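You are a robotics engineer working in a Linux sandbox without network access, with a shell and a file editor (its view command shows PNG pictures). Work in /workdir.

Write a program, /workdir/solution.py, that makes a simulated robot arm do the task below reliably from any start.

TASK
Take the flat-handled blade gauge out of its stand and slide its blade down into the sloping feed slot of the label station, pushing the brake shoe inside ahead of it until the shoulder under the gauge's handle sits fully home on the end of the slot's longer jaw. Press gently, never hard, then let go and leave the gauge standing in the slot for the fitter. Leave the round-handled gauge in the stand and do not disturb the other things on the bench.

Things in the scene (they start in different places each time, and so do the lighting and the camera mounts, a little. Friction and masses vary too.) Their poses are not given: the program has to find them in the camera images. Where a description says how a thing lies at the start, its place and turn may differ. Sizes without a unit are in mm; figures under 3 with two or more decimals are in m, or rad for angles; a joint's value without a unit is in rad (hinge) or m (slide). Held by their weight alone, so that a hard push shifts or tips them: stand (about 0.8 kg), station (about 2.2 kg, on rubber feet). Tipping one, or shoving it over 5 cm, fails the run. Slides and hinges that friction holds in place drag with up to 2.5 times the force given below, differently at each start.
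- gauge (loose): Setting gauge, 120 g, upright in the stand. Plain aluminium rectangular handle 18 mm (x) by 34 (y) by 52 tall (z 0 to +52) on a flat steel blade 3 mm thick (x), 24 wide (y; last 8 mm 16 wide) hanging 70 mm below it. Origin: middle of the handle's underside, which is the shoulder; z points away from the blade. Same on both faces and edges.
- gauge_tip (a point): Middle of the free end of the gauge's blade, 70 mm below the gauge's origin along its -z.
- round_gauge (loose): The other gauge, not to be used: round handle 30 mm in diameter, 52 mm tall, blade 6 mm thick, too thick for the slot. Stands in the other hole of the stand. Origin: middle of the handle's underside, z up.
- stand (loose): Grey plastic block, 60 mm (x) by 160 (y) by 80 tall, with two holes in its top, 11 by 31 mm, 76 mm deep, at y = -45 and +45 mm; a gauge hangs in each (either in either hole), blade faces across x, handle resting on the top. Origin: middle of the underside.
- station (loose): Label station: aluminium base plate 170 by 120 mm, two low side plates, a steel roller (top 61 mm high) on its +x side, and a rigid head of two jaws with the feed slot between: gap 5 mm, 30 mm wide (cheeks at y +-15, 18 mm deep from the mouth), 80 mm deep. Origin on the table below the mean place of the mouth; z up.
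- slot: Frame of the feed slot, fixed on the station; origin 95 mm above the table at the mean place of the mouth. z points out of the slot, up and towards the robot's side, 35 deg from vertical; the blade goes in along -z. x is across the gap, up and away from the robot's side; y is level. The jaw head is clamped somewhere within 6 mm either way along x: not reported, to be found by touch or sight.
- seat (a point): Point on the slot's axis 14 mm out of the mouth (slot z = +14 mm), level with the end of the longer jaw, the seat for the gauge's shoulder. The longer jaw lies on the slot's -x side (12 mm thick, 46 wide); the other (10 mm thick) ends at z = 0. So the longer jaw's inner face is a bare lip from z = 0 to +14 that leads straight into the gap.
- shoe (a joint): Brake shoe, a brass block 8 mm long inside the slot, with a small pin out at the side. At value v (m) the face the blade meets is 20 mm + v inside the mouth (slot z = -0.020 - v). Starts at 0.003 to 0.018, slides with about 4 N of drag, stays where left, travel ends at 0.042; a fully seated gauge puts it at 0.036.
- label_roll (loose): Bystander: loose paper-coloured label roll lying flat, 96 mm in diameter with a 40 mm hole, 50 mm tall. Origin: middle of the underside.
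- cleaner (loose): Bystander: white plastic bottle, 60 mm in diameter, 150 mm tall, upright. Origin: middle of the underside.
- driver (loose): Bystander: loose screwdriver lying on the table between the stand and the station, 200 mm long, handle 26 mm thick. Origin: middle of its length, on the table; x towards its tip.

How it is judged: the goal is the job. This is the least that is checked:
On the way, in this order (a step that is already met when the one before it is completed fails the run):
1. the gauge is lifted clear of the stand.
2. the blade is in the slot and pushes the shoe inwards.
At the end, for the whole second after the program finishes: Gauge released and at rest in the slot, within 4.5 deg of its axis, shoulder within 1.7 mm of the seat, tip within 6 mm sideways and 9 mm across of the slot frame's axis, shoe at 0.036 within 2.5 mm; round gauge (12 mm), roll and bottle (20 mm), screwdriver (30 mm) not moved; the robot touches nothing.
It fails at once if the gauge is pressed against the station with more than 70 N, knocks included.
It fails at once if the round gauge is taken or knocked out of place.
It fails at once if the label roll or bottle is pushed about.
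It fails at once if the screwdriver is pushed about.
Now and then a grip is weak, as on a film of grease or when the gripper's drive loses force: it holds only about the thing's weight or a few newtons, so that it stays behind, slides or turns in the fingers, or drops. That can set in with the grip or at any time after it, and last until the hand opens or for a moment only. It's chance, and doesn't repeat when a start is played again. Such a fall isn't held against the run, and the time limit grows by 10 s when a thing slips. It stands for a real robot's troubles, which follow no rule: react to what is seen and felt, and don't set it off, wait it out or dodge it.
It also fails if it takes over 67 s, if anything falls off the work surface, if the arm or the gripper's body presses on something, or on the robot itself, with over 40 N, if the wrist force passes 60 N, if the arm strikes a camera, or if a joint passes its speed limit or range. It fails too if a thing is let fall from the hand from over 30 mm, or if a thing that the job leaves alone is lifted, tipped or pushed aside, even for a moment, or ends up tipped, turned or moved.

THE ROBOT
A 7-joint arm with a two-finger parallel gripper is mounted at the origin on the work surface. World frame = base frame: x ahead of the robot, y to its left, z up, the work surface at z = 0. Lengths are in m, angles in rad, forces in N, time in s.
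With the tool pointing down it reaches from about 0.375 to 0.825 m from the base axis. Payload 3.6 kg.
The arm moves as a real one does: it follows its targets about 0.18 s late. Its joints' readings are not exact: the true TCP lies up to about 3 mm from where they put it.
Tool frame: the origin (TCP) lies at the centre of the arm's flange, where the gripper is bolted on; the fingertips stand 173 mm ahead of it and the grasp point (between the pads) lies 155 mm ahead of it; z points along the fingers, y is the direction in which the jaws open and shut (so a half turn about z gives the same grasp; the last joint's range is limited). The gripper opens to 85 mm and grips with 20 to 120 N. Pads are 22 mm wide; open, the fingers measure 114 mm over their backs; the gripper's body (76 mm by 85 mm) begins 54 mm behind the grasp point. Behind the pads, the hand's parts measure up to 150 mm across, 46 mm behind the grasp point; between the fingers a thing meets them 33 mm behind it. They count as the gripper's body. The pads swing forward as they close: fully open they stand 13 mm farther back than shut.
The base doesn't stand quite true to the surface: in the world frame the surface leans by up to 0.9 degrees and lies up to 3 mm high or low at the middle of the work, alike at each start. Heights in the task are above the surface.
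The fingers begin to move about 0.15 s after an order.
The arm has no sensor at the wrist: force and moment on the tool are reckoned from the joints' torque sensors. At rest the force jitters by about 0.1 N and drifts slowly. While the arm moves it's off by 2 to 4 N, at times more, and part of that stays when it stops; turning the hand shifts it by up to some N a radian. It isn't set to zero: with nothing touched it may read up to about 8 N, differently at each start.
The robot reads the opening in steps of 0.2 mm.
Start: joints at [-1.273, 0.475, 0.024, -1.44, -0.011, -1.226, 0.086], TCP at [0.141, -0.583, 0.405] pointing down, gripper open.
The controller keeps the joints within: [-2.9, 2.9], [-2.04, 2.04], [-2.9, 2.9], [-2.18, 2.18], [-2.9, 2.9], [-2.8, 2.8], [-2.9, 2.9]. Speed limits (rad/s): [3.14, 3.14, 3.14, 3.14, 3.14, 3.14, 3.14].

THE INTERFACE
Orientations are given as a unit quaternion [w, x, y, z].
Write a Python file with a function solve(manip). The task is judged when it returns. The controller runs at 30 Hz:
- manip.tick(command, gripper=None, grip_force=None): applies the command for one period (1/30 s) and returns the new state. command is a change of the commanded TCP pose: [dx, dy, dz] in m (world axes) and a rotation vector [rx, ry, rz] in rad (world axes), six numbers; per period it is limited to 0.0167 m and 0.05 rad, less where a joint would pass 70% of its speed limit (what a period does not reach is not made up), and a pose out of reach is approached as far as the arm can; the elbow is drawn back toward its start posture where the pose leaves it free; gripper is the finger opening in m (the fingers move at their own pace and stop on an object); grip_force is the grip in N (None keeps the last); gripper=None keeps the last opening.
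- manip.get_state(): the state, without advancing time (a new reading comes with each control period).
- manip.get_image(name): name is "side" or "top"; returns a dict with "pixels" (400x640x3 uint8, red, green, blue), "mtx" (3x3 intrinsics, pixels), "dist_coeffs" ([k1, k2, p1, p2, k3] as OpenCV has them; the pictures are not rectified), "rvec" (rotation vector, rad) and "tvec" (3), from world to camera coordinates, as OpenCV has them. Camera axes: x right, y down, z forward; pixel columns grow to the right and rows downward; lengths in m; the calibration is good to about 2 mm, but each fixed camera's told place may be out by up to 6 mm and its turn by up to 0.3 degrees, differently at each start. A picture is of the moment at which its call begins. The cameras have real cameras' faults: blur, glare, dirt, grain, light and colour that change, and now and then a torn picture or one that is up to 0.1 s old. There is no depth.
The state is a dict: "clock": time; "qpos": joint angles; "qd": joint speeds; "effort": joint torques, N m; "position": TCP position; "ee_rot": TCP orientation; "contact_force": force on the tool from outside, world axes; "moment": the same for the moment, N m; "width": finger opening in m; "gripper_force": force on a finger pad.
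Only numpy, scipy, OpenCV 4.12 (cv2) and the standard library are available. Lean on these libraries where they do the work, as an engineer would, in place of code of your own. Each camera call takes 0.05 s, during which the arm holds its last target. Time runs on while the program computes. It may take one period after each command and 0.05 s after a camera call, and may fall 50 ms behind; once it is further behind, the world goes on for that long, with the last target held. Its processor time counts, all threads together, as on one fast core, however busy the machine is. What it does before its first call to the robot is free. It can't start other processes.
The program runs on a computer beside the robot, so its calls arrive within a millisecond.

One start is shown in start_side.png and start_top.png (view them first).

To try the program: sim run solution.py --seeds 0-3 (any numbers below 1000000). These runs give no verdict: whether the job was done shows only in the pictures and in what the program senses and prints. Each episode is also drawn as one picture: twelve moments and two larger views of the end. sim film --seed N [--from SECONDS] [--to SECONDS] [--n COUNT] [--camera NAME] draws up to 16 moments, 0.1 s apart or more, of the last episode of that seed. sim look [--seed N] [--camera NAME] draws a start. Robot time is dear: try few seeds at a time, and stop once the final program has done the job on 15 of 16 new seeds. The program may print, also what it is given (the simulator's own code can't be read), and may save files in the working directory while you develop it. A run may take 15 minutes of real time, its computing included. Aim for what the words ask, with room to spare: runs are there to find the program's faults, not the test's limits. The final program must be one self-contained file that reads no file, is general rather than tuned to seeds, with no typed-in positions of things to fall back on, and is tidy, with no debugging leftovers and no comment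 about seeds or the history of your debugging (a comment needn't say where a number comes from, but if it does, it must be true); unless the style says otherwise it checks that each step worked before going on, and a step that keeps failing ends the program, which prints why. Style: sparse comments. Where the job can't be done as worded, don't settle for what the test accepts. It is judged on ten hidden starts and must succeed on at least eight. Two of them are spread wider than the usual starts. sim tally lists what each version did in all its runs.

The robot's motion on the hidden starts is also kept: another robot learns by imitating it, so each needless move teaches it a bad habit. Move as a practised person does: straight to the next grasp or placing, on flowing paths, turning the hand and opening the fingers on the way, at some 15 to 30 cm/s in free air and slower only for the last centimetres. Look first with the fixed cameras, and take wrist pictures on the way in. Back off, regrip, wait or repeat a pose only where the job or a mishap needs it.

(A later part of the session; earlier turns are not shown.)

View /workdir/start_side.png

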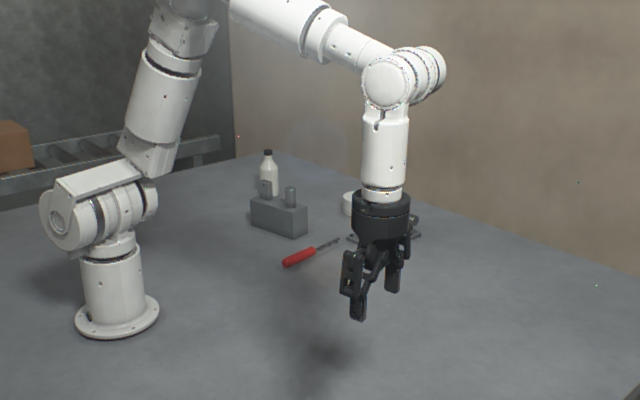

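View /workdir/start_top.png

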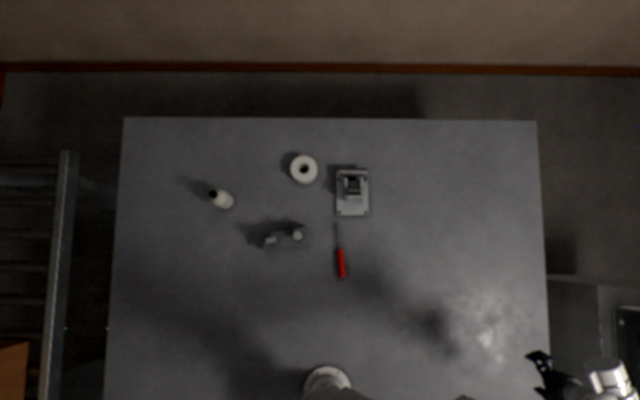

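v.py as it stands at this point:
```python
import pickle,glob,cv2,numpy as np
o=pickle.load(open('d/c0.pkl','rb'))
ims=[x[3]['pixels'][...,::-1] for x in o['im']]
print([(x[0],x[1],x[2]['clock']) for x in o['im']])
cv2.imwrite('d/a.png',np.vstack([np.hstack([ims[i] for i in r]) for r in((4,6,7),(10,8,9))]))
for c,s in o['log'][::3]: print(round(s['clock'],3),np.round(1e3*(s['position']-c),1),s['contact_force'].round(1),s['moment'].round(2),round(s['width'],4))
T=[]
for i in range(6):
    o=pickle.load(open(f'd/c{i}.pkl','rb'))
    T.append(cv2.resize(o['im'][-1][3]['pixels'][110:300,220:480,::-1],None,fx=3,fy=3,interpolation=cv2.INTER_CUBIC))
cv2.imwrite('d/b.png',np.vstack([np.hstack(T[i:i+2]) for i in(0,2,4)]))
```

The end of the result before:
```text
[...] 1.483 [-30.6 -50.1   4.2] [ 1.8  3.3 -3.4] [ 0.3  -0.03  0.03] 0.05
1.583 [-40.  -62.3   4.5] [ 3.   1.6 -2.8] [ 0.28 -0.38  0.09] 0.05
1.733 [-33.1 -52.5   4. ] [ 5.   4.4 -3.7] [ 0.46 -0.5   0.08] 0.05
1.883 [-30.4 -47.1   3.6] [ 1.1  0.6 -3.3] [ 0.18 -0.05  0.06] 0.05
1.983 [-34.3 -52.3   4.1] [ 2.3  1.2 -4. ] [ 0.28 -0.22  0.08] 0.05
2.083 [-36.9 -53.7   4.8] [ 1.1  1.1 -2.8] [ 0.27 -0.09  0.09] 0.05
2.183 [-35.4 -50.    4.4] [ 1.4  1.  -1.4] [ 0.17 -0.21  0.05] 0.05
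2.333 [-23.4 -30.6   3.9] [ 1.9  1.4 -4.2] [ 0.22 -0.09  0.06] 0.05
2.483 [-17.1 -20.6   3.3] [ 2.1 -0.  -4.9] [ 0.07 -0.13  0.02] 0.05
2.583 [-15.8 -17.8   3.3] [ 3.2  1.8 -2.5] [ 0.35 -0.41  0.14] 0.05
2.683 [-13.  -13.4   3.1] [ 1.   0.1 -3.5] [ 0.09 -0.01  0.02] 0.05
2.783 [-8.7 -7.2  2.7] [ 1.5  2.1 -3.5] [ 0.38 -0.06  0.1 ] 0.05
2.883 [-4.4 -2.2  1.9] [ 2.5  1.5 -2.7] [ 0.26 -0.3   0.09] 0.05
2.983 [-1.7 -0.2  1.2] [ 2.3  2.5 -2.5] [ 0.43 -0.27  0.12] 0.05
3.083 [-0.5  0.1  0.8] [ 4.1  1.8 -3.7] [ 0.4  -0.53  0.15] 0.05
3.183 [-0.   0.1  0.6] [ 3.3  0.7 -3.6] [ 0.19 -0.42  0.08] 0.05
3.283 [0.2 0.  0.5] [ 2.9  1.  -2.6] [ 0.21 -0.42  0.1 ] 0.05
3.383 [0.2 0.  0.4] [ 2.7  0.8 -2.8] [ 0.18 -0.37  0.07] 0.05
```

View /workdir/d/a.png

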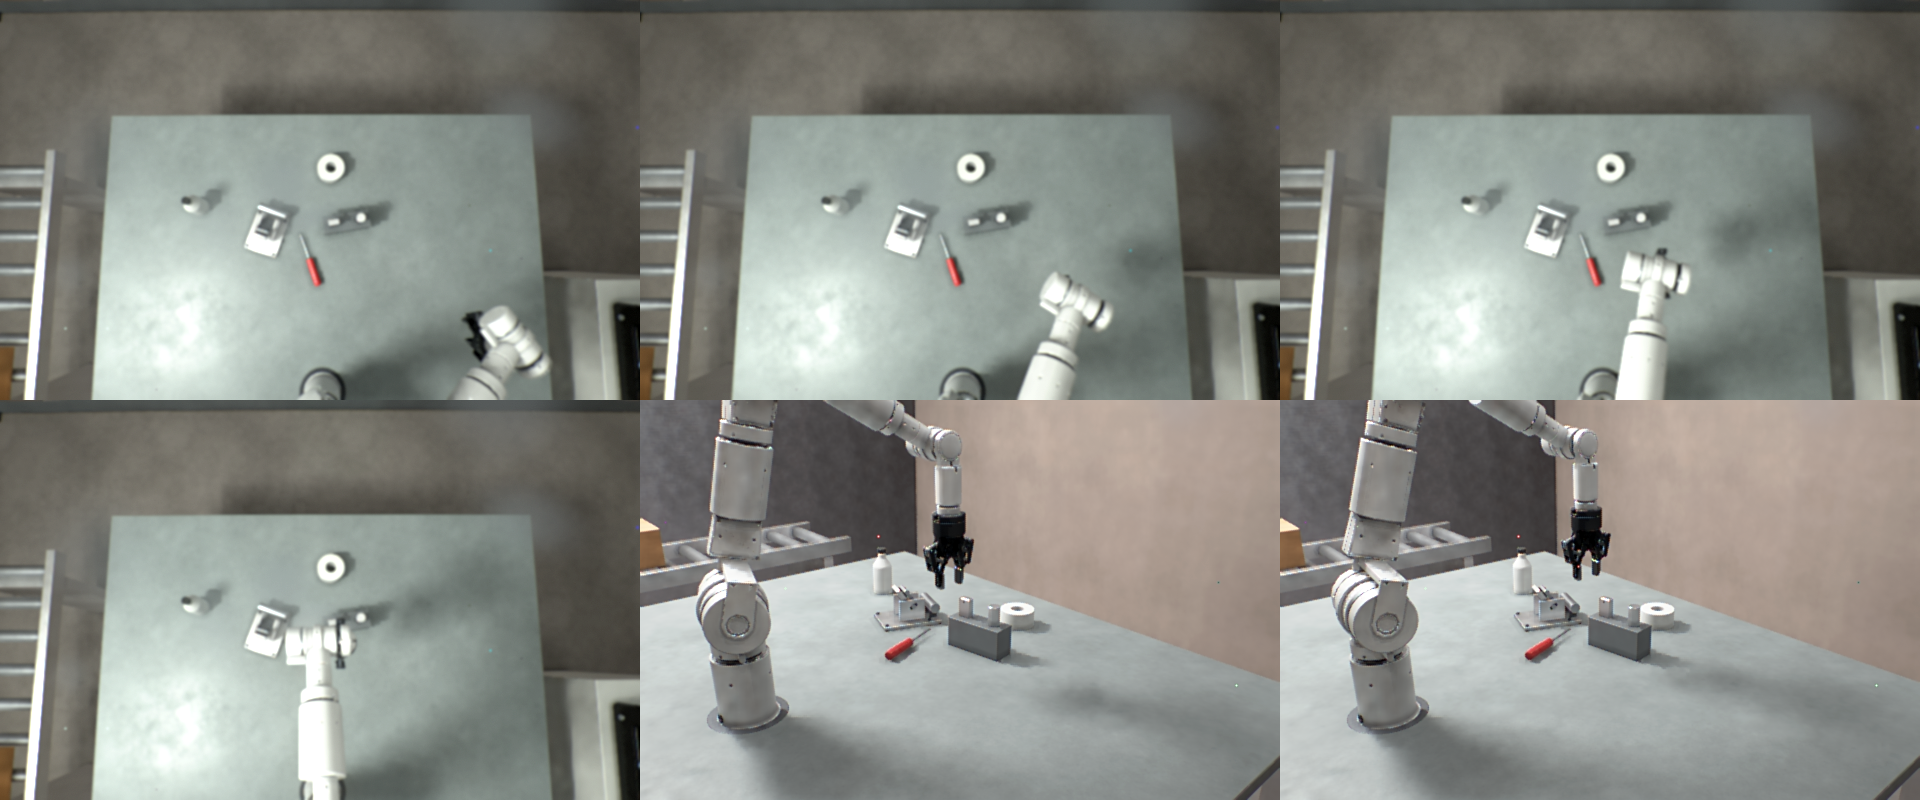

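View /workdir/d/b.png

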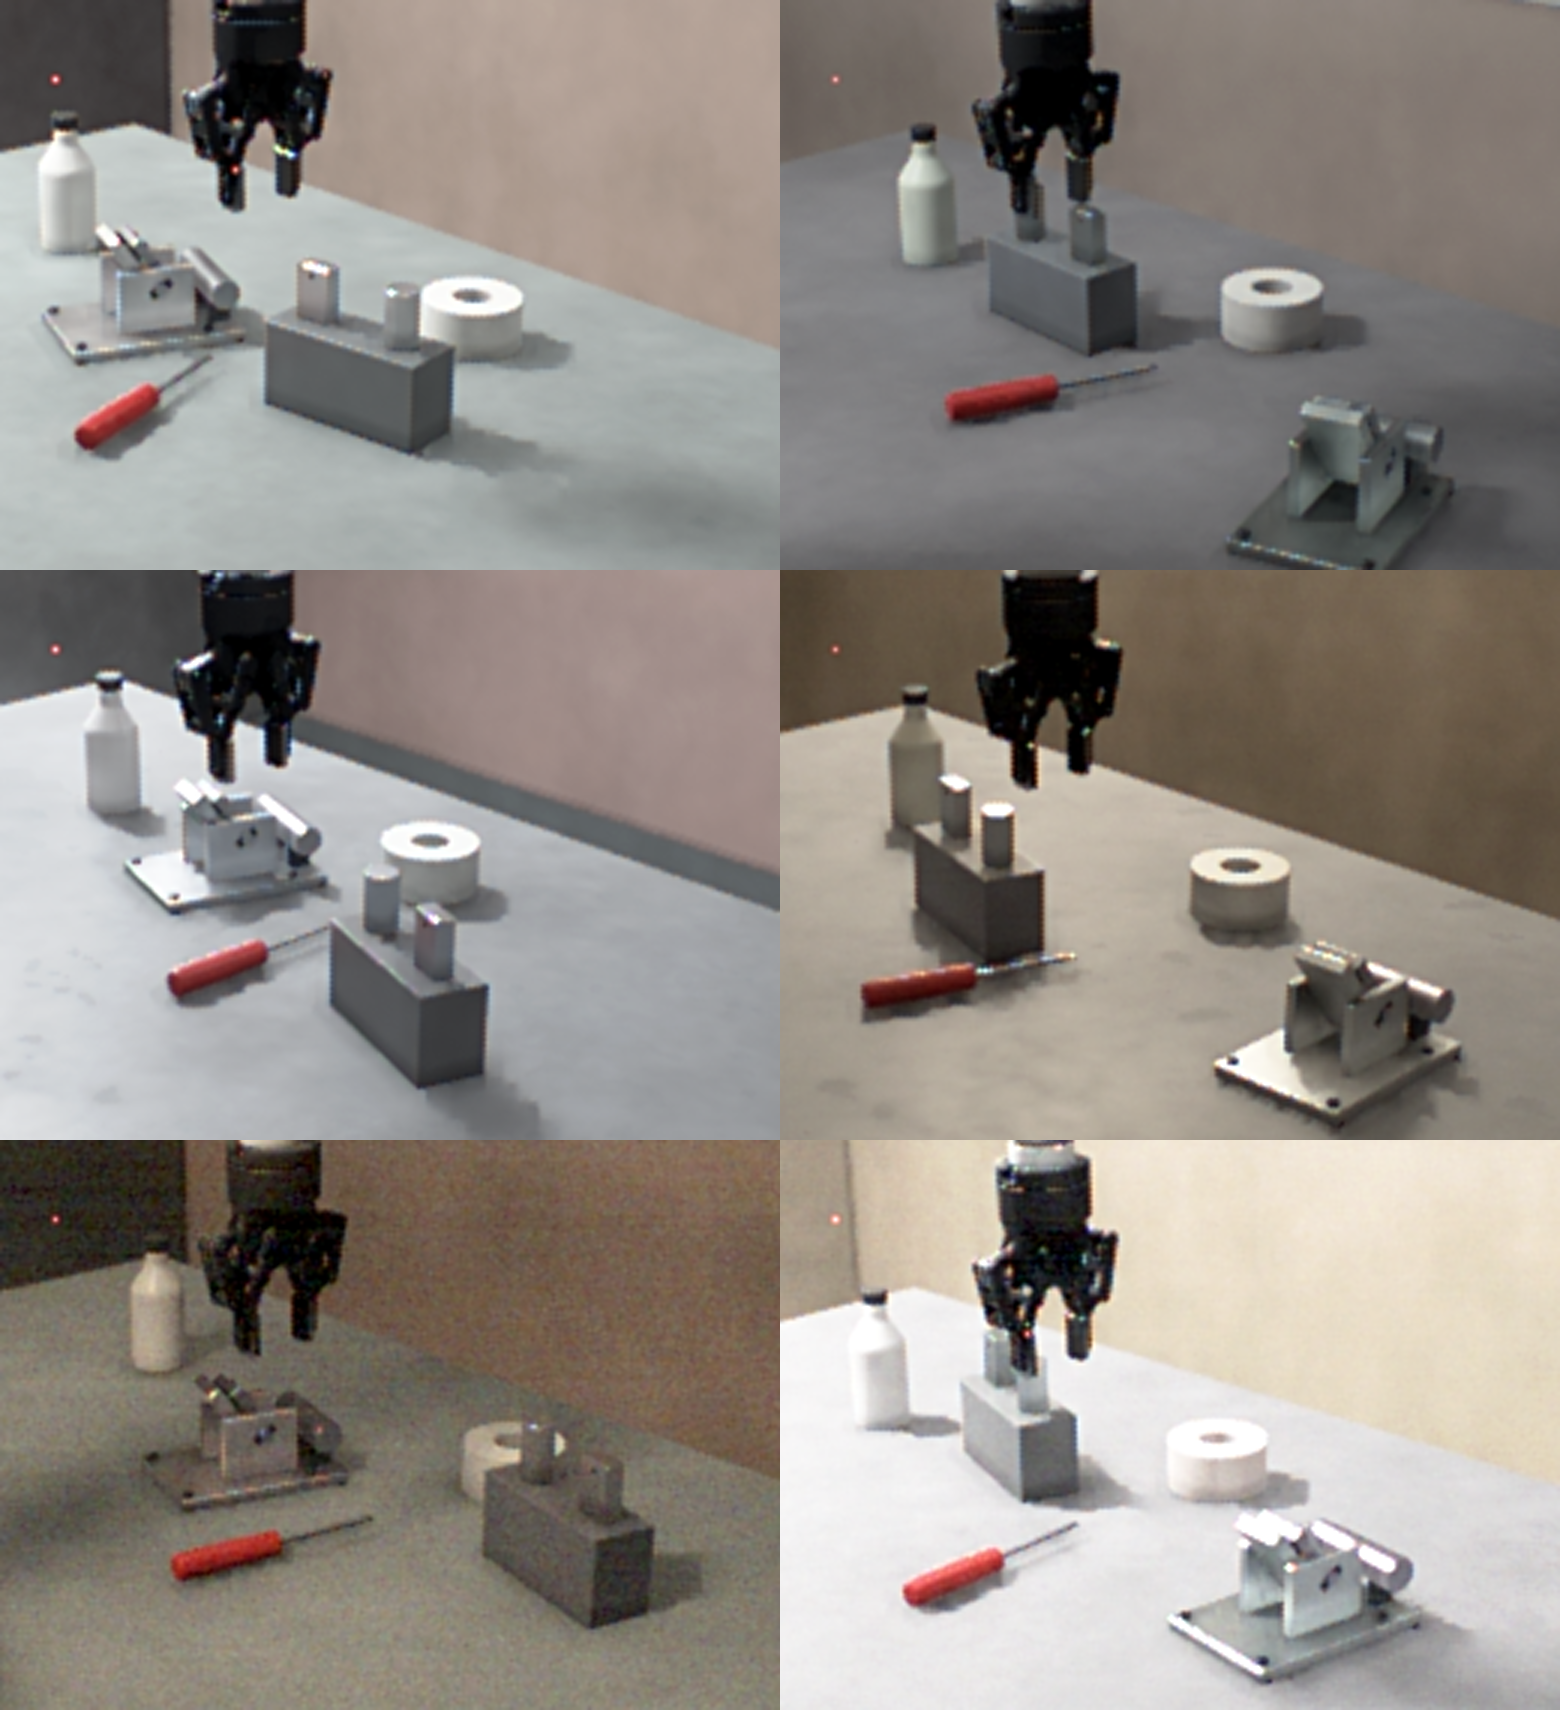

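```bash
cd /workdir; cat > v.py <<'E'
import pickle,glob,cv2,numpy as np
T=[];S=[]
cs=[(268,208),(440,268),(295,188),(445,262),(302,212),(395,258)]
for i in range(6):
    o=pickle.load(open(f'd/c{i}.pkl','rb'))
    t=np.mean([o['im'][k][3]['pixels'] for k in(0,2,3)],0).astype(np.uint8)
    T.append(cv2.resize(t[140:290,200:460,::-1],None,fx=3,fy=3,interpolation=cv2.INTER_CUBIC))
    t=np.mean([o['im'][k][3]['pixels'] for k in(9,11)],0)
    u,v=cs[i]; c=t[v-42:v+42,u-48:u+48,::-1]; c=(c-c.min())/(c.max()-c.min())*255
    S.append(cv2.resize(c.astype(np.uint8),None,fx=7,fy=7,interpolation=cv2.INTER_CUBIC))
cv2.imwrite('d/a.png',np.vstack([np.hstack(T[i:i+2]) for i in(0,2,4)]))
cv2.imwrite('d/b.png',np.vstack([np.hstack(S[i:i+3]) for i in(0,3)]))
E
python v.py
```

View /workdir/d/a.png

View /workdir/d/b.png

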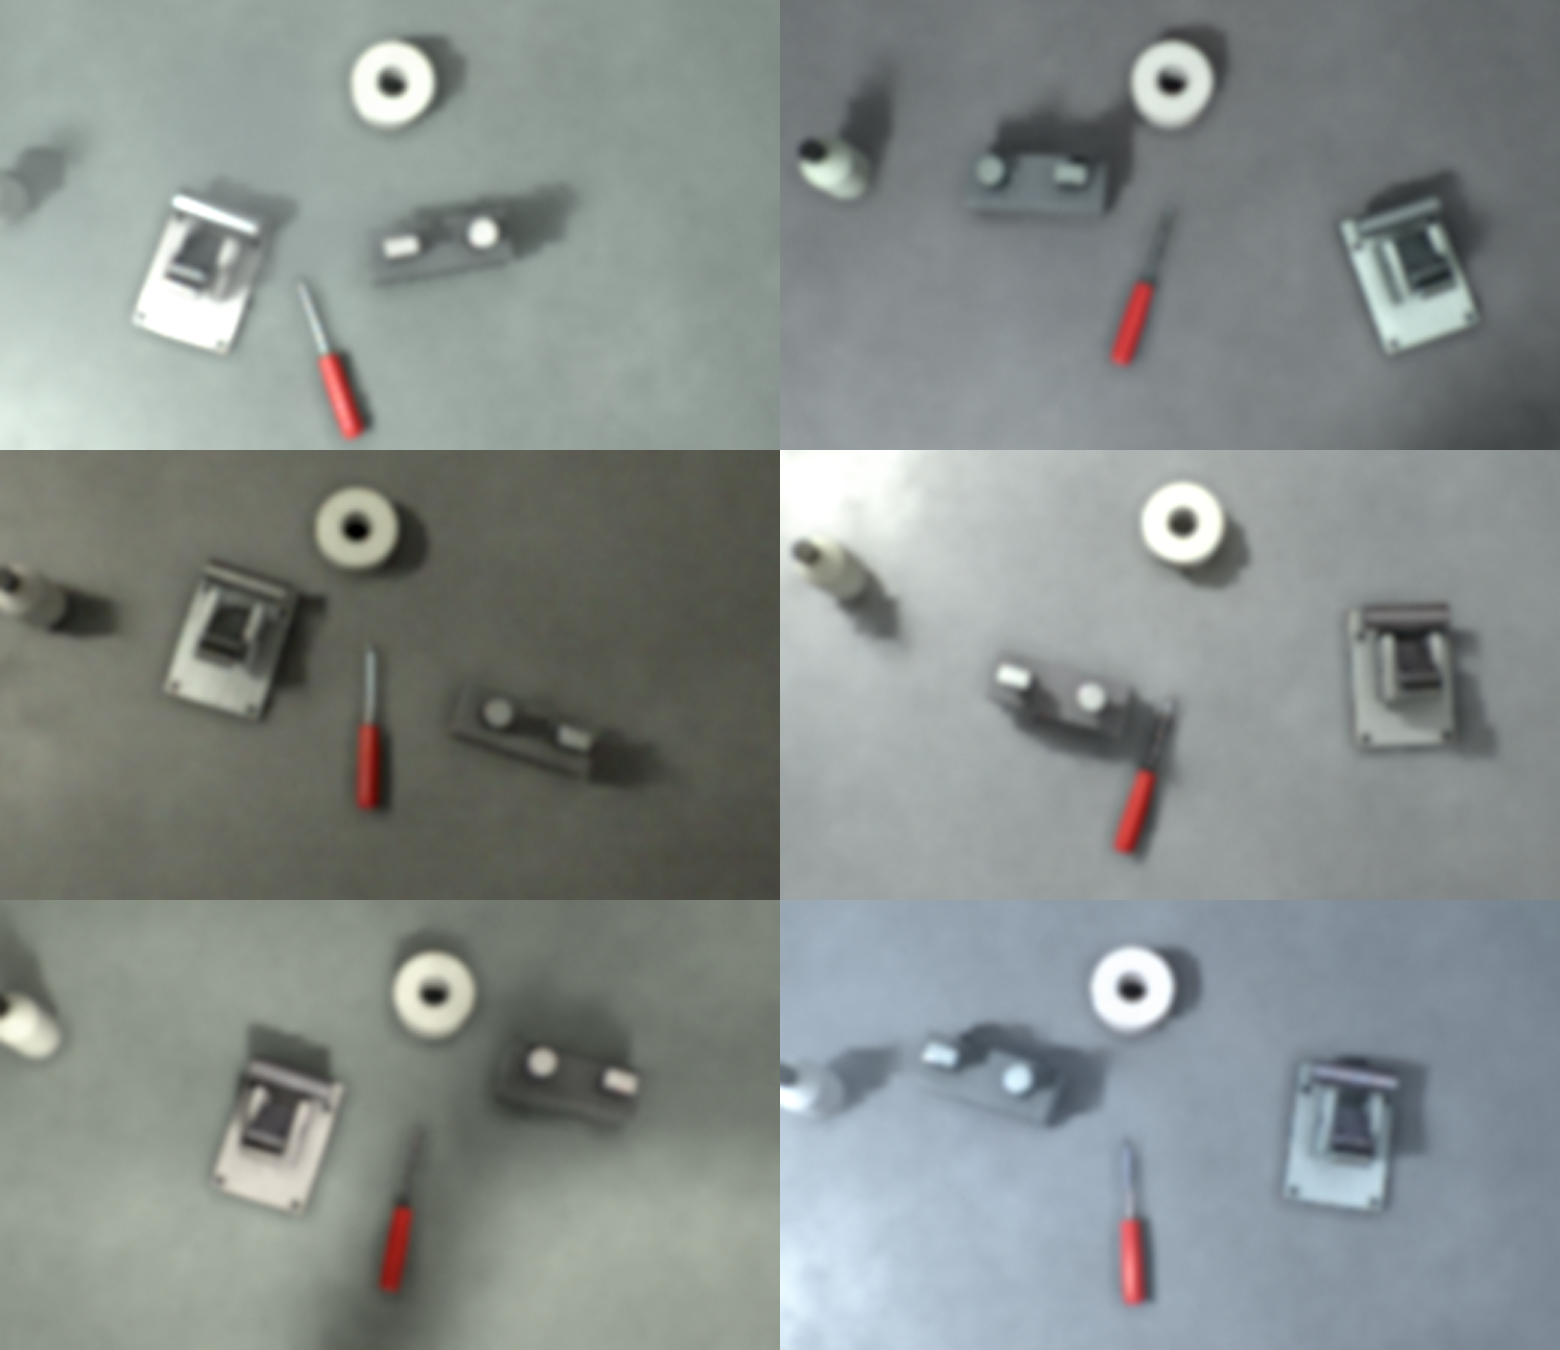

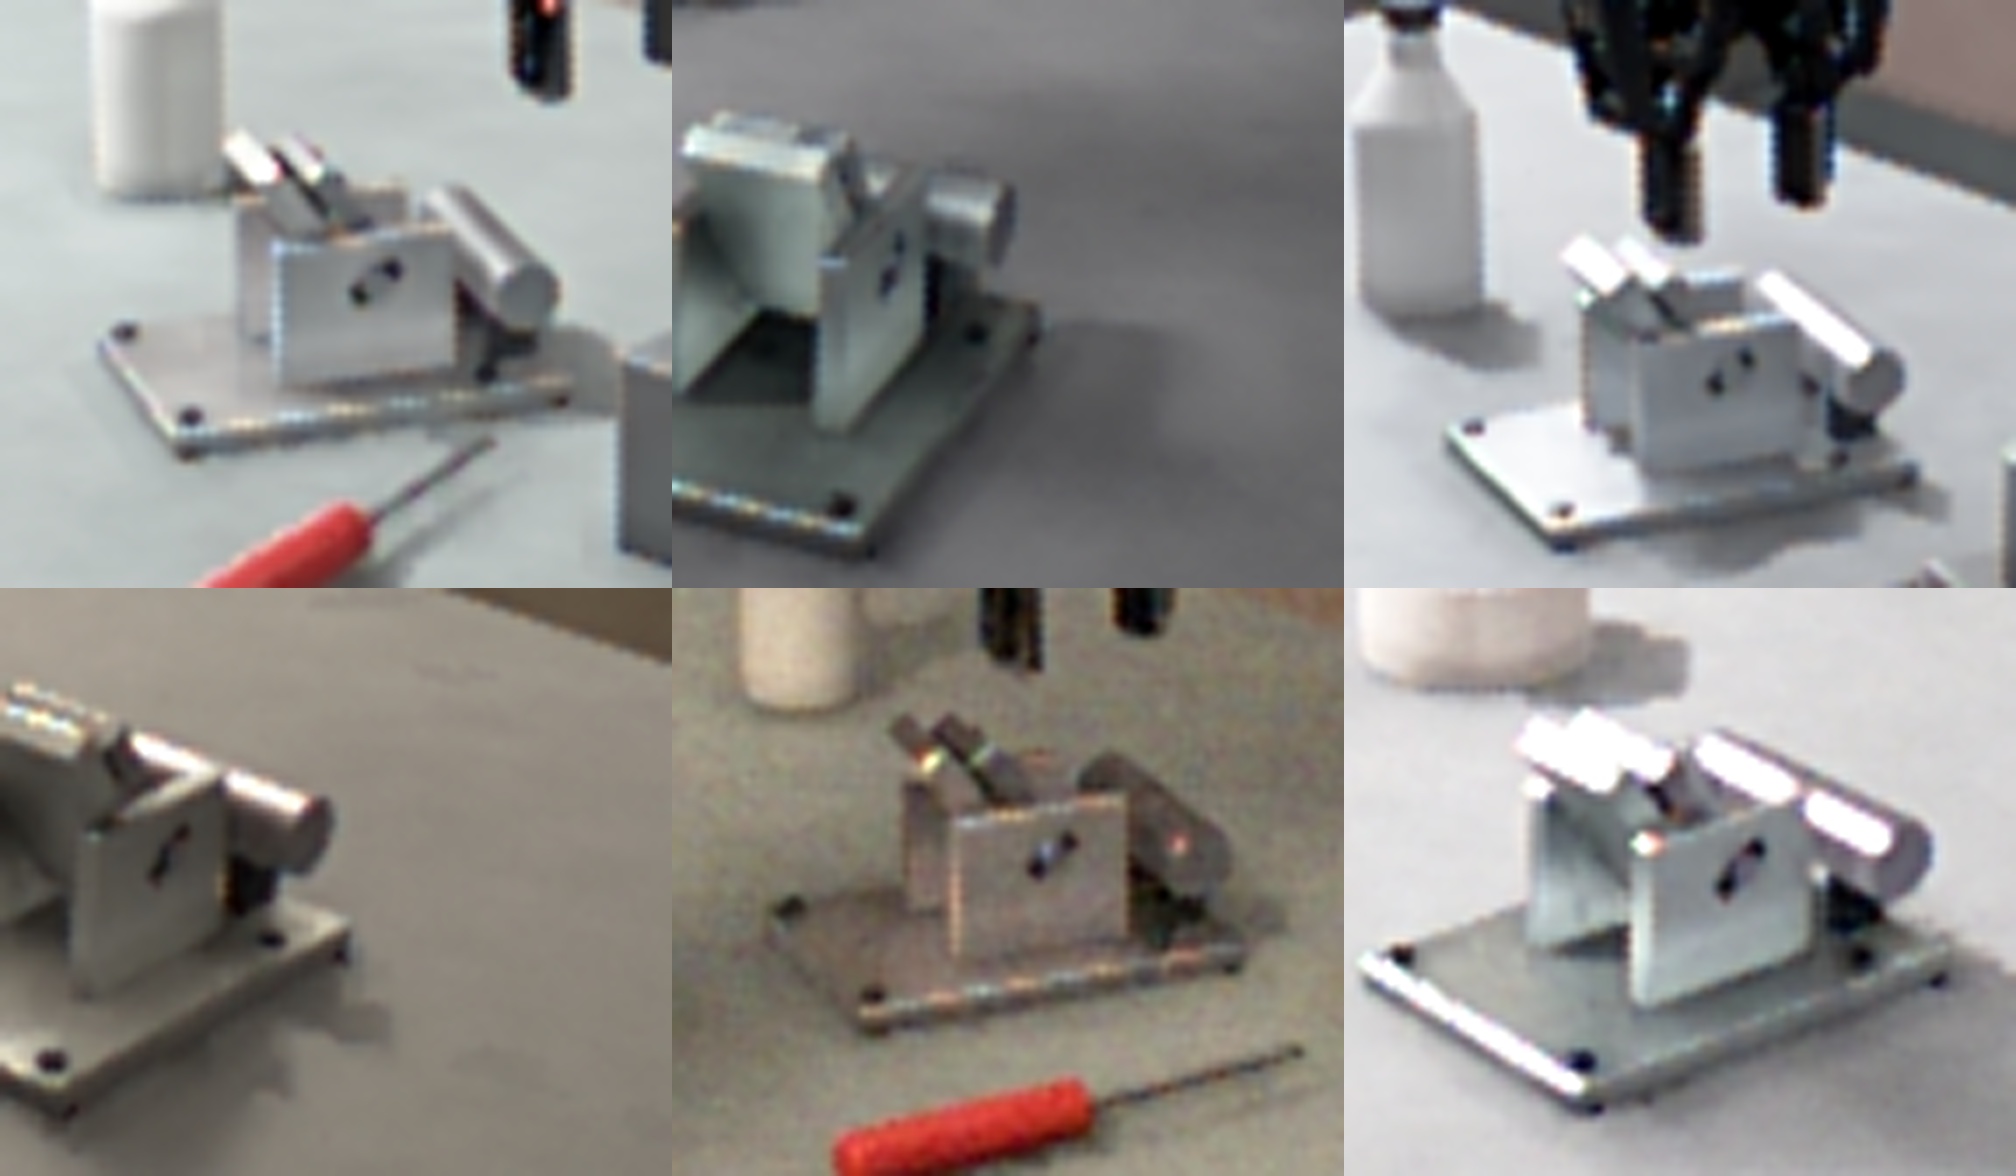

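```bash
cd /workdir; cat > geo.py <<'E'
import itertools
import time

import cv2
import numpy as np
from scipy.optimize import least_squares
from scipy.spatial import ConvexHull
from scipy.spatial.transform import Rotation

cv2.setNumThreads(1)

MM = 1e-3
X, Y, Z = np.eye(3)


# ---------------------------------------------------------------- geometry

def pose(position=(0, 0, 0), rotvec=(0, 0, 0)):
    """Homogeneous transform, or a stack of them."""
    position, rotvec = np.broadcast_arrays(np.asarray(position, float), np.asarray(rotvec, float))
    T = np.zeros(position.shape[:-1] + (4, 4))
    T[..., :3, :3] = Rotation.from_rotvec(rotvec.copy()).as_matrix()
    T[..., :3, 3] = position
    T[..., 3, 3] = 1
    return T


def apply(T, points):
    return points @ np.swapaxes(T[..., :3, :3], -1, -2) + T[..., None, :3, 3]


def inverse(T):
    return np.linalg.inv(T)


def yaw_of(T):
    return np.arctan2(T[1, 0], T[0, 0])


def grid(*axes):
    return np.array(list(itertools.product(*axes)), float)


class Solid:
    """Convex body: its face planes, and its edges with the normals of the two faces at each."""

    def __init__(self, corners):
        hull = ConvexHull(corners)
        self.planes = np.unique(hull.equations.round(7), axis=0)
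        ends, normals = [], []
        for i, neighbours in enumerate(hull.neighbors):
            for k, j in enumerate(neighbours):
                pair = hull.equations[[i, j], :3]
                if i < j and pair[0] @ pair[1] < 0.999:
                    ends.append(corners[np.delete(hull.simplices[i], k)])
                    normals.append(pair)
        self.ends, self.normals = np.array(ends), np.array(normals)

    def hides(self, points, eye):
        depth = points @ self.planes[:, :3].T + self.planes[:, 3] + 0.3 * MM
        rate = (eye - points) @ self.planes[:, :3].T
        rate[np.abs(rate) < 1e-9] = 1e-9
        t = -depth / rate
        return np.where(rate < 0, t, 0).max(1).clip(0) < np.where(rate > 0, t, 1).min(1)


def box(x, y, z, frame=np.eye(4)):
    return Solid(apply(frame, grid(x, y, z) * MM))


def cylinder(radius, z, frame=np.eye(4), sides=16):
    angles = np.arange(sides) * 2 * np.pi / sides
    corners = [(radius * np.cos(a), radius * np.sin(a), h) for a in angles for h in z]
    return Solid(apply(frame, np.array(corners) * MM))

E
cat > vis.py <<'E'
from geo import *
#---
# ---------------------------------------------------------------- vision

class View:
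    """A calibrated picture, kept as its brightness gradient."""

    def __init__(self, shots, blur=0.7):
        shot = shots[-1]
        self.world = pose(np.ravel(shot["tvec"]), np.ravel(shot["rvec"]))
        self.eye = inverse(self.world)[:3, 3]
        self.mtx, self.dist = np.asarray(shot["mtx"]), np.asarray(shot["dist_coeffs"])
        greys = [cv2.cvtColor(s["pixels"], cv2.COLOR_RGB2GRAY).astype(np.float32) for s in shots]
        grey = greys[0] if len(greys) == 1 else np.median(greys, axis=0)
        self.grey = cv2.GaussianBlur(grey * (128 / grey[::4, ::4].mean()), (0, 0), blur)
        self.gradient = cv2.merge([cv2.Scharr(self.grey, -1, *d, scale=1 / 32) for d in ((1, 0), (0, 1))])

    def project(self, points, frame=np.eye(4)):
        p = apply((self.world @ frame).astype(np.float32), np.asarray(points, np.float32))
        u, v = p[..., 0] / p[..., 2], p[..., 1] / p[..., 2]
        r2 = u * u + v * v
        stretch = 1 + r2 * (float(self.dist[0]) + r2 * float(self.dist[1]))
        (fx, _, cx), (_, fy, cy) = self.mtx[:2].tolist()
        return fx * stretch * u + cx, fy * stretch * v + cy

    def pixel(self, point):
        uv = cv2.projectPoints(apply(self.world, np.reshape(point, (1, 3))), np.zeros(3), np.zeros(3),
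                               self.mtx, self.dist)[0]
        return uv.ravel()


class Outline:
    """Points along the edges of a model that a view shows, grouped into short strokes."""

    def __init__(self, view, solids, frame, screens=(), spacing=3 * MM, stroke=8, creases=True):
        self.view = view
        eye = apply(inverse(frame), view.eye[None])[0]
        ends = []
        for solid in solids:
            facing = np.einsum("efk,ek->ef", solid.normals, eye - solid.ends[:, 0]) > 0
            sharp = np.einsum("ek,ek->e", solid.normals[:, 0], solid.normals[:, 1]) < 0.7
            ends.append(solid.ends[(facing.sum(1) == 1) | (facing.all(1) & sharp & creases)])
        ends = np.concatenate(ends)
        along = ends[:, 1] - ends[:, 0]
        (u0, u1), (v0, v1) = (c.T for c in view.project(ends, frame))
        length = np.hypot(u1 - u0, v1 - v0) + 1e-6
        scale = view.mtx[0, 0] / np.linalg.norm(eye)
        counts = np.maximum(np.round(length / scale / spacing), 1).astype(int)
        edge = np.repeat(np.arange(len(ends)), counts)
        share = (np.arange(len(edge)) - (np.cumsum(counts) - counts)[edge] + 0.5) / counts[edge]
        points = ends[edge, 0] + share[:, None] * along[edge]
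        strokes = edge * 100 + (share * np.ceil(counts / stroke)[edge]).astype(int)

        seen = length[edge] > 1
        for solid in solids:
            seen &= ~solid.hides(points, eye)
        for others, other_frame in screens:
            back = inverse(other_frame)
            local, other_eye = apply(back @ frame, points), apply(back, view.eye[None])[0]
            for solid in others:
                seen &= ~solid.hides(local, other_eye)
        self.points = points[seen]
        self.normals = (np.c_[v1 - v0, u0 - u1] / length[:, None])[edge[seen]].astype(np.float32)
        _, self.starts, self.sizes = np.unique(strokes[seen], return_index=True, return_counts=True)

    def score(self, frames, interpolation=cv2.INTER_CUBIC):
        """Mean contrast of the strokes, for each of a stack of poses."""
        if not len(self.points):
            return np.zeros(len(frames))
        g = cv2.remap(self.view.gradient, *self.view.project(self.points, frames), interpolation)
        across = g[..., 0] * self.normals[:, 0] + g[..., 1] * self.normals[:, 1]
        contrast = np.abs(np.add.reduceat(across, self.starts, axis=1)) / self.sizes
        return np.log1p(contrast / 3) @ self.sizes / len(self.points)


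def climb(score, start, steps, rounds=5):
    """Pattern search with shrinking steps; returns the best parameters and their score."""
    best, steps = np.array(start, float), np.array(steps, float)
    pattern = grid(*[(0, -1, 1)] * len(best))
    for _ in range(4 * rounds):
        trials = best + pattern * steps
        values = score(trials)
        k = values.argmax()
        best = trials[k]
        if k == 0:
            steps /= 2
            rounds -= 1
            if not rounds:
                break
    return best, values[k]
E
cat > dev.py <<'E'
from vis import *
import pickle
TILT=np.radians(35)
SLOT=pose([0,0,.095],[0,-TILT,0])
def station(g,h=0):
    H=SLOT@pose([h*MM,0,0])
    return [box((g['px']-85,g['px']+85),(-60,60),(g['pz0'],g['pz1'])),
      box((g['sx0'],g['sx1']),(g['sy0'],g['sy1']),(g['pz1'],g['sz'])),
      box((g['sx0'],g['sx1']),(-g['sy0'],-g['sy1']),(g['pz1'],g['sz'])),
      cylinder(g['rr'],(-g['rl'],g['rl']),pose([g['rx']*MM,0,(61-g['rr'])*MM],[np.pi/2,0,0])),
      box((-14.5,-2.5),(-23,23),(-80,14),H),box((2.5,12.5),(-g['jw'],g['jw']),(-80,0),H)]
G=dict(px=10,pz0=3,pz1=11,sx0=-15,sx1=55,sy0=26,sy1=34,sz=70,rr=14,rl=50,rx=80,jw=23)
def flat(p): p=np.atleast_2d(p); return pose(np.c_[p[:,:2],0*p[:,0]],p[:,2:3]*Z)
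def draw(view,items,c,r=45,z=6):
    u,v=np.round(view.pixel(c)).astype(int)
    g=cv2.getRectSubPix(view.grey,(2*r+1,2*r+1),(float(u),float(v))); g=(g-g.min())/(g.max()-g.min())*255
    im=cv2.cvtColor(cv2.resize(g,None,fx=z,fy=z,interpolation=cv2.INTER_CUBIC).clip(0,255).astype(np.uint8),8)
    for o,T in items:
        for a,b in zip(*view.project(o.points,T)):
            cv2.circle(im,(int((a-u+r+.5)*z),int((b-v+r+.5)*z)),1,(0,0,255),-1)
    return im
def tile(ims,n): 
    ims=list(ims)
    while len(ims)%n: ims.append(ims[0]*0)
    return np.vstack([np.hstack(ims[i:i+n]) for i in range(0,len(ims),n)])
def load(i):
    o=pickle.load(open(f'd/c{i}.pkl','rb'))['im']
    return View([o[k][3] for k in(0,2,3)],.5),View([o[k][3] for k in(9,11)],.6),o
def onplane(view,uv,z):
    d=inverse(view.world)[:3,:3]@np.r_[cv2.undistortPoints(np.array([[uv]],float),view.mtx,view.dist).ravel(),1]
    return view.eye+d*(z-view.eye[2])/d[2]
E
cat > t1.py <<'E'
from dev import *
cs=[(200,280,-17),(1410-780,275,20),(230,640-450,-17),(1402-780,680-450,2),(280,1138-900,-19),(1342-780,1137-900,-5)]
ims=[];P=[]
for i,(a,b,y) in enumerate(cs):
    top,side,_=load(i)
    p=onplane(top,(200+a/3,140+b/3),.01); p=np.r_[p[:2],np.radians(y)]; p[0]-=.01
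    S=station(G)
    o=Outline(top,S[:1],flat(p)[0],[(S[1:],flat(p)[0])])
    p,s=climb(lambda q:o.score(flat(q)),p,[.003,.003,.03]); print(p,s); P.append(p)
    T=flat(p)[0]
    ims+=[draw(top,[(Outline(top,S,T),T)],T[:3,3]+[0,0,.04],r=34,z=7)[:477,:477],draw(side,[(Outline(side,S,T),T)],T[:3,3]+[0.01,0,.04],r=47,z=5)[:475,:475]]
    ims[-2]=ims[-2][:475,:475]
np.save('d/P',P)
cv2.imwrite('d/a.png',tile(ims,4))
E
python t1.py
```

View /workdir/d/a.png

```text
[ 0.55327053  0.20302446 -0.31170597] 1.8814032124500255
[ 0.54124377 -0.30918035  0.30969085] 2.5275054537184904
[ 0.65295979  0.17131648 -0.29108097] 2.3116784773316206
[ 0.58116485 -0.28895212  0.07990659] 1.5598698855256785
[ 0.59471796  0.12034263 -0.29598756] 1.4265843426290035
[ 0.58089773 -0.23364263 -0.15476646] 1.745710921518397
```

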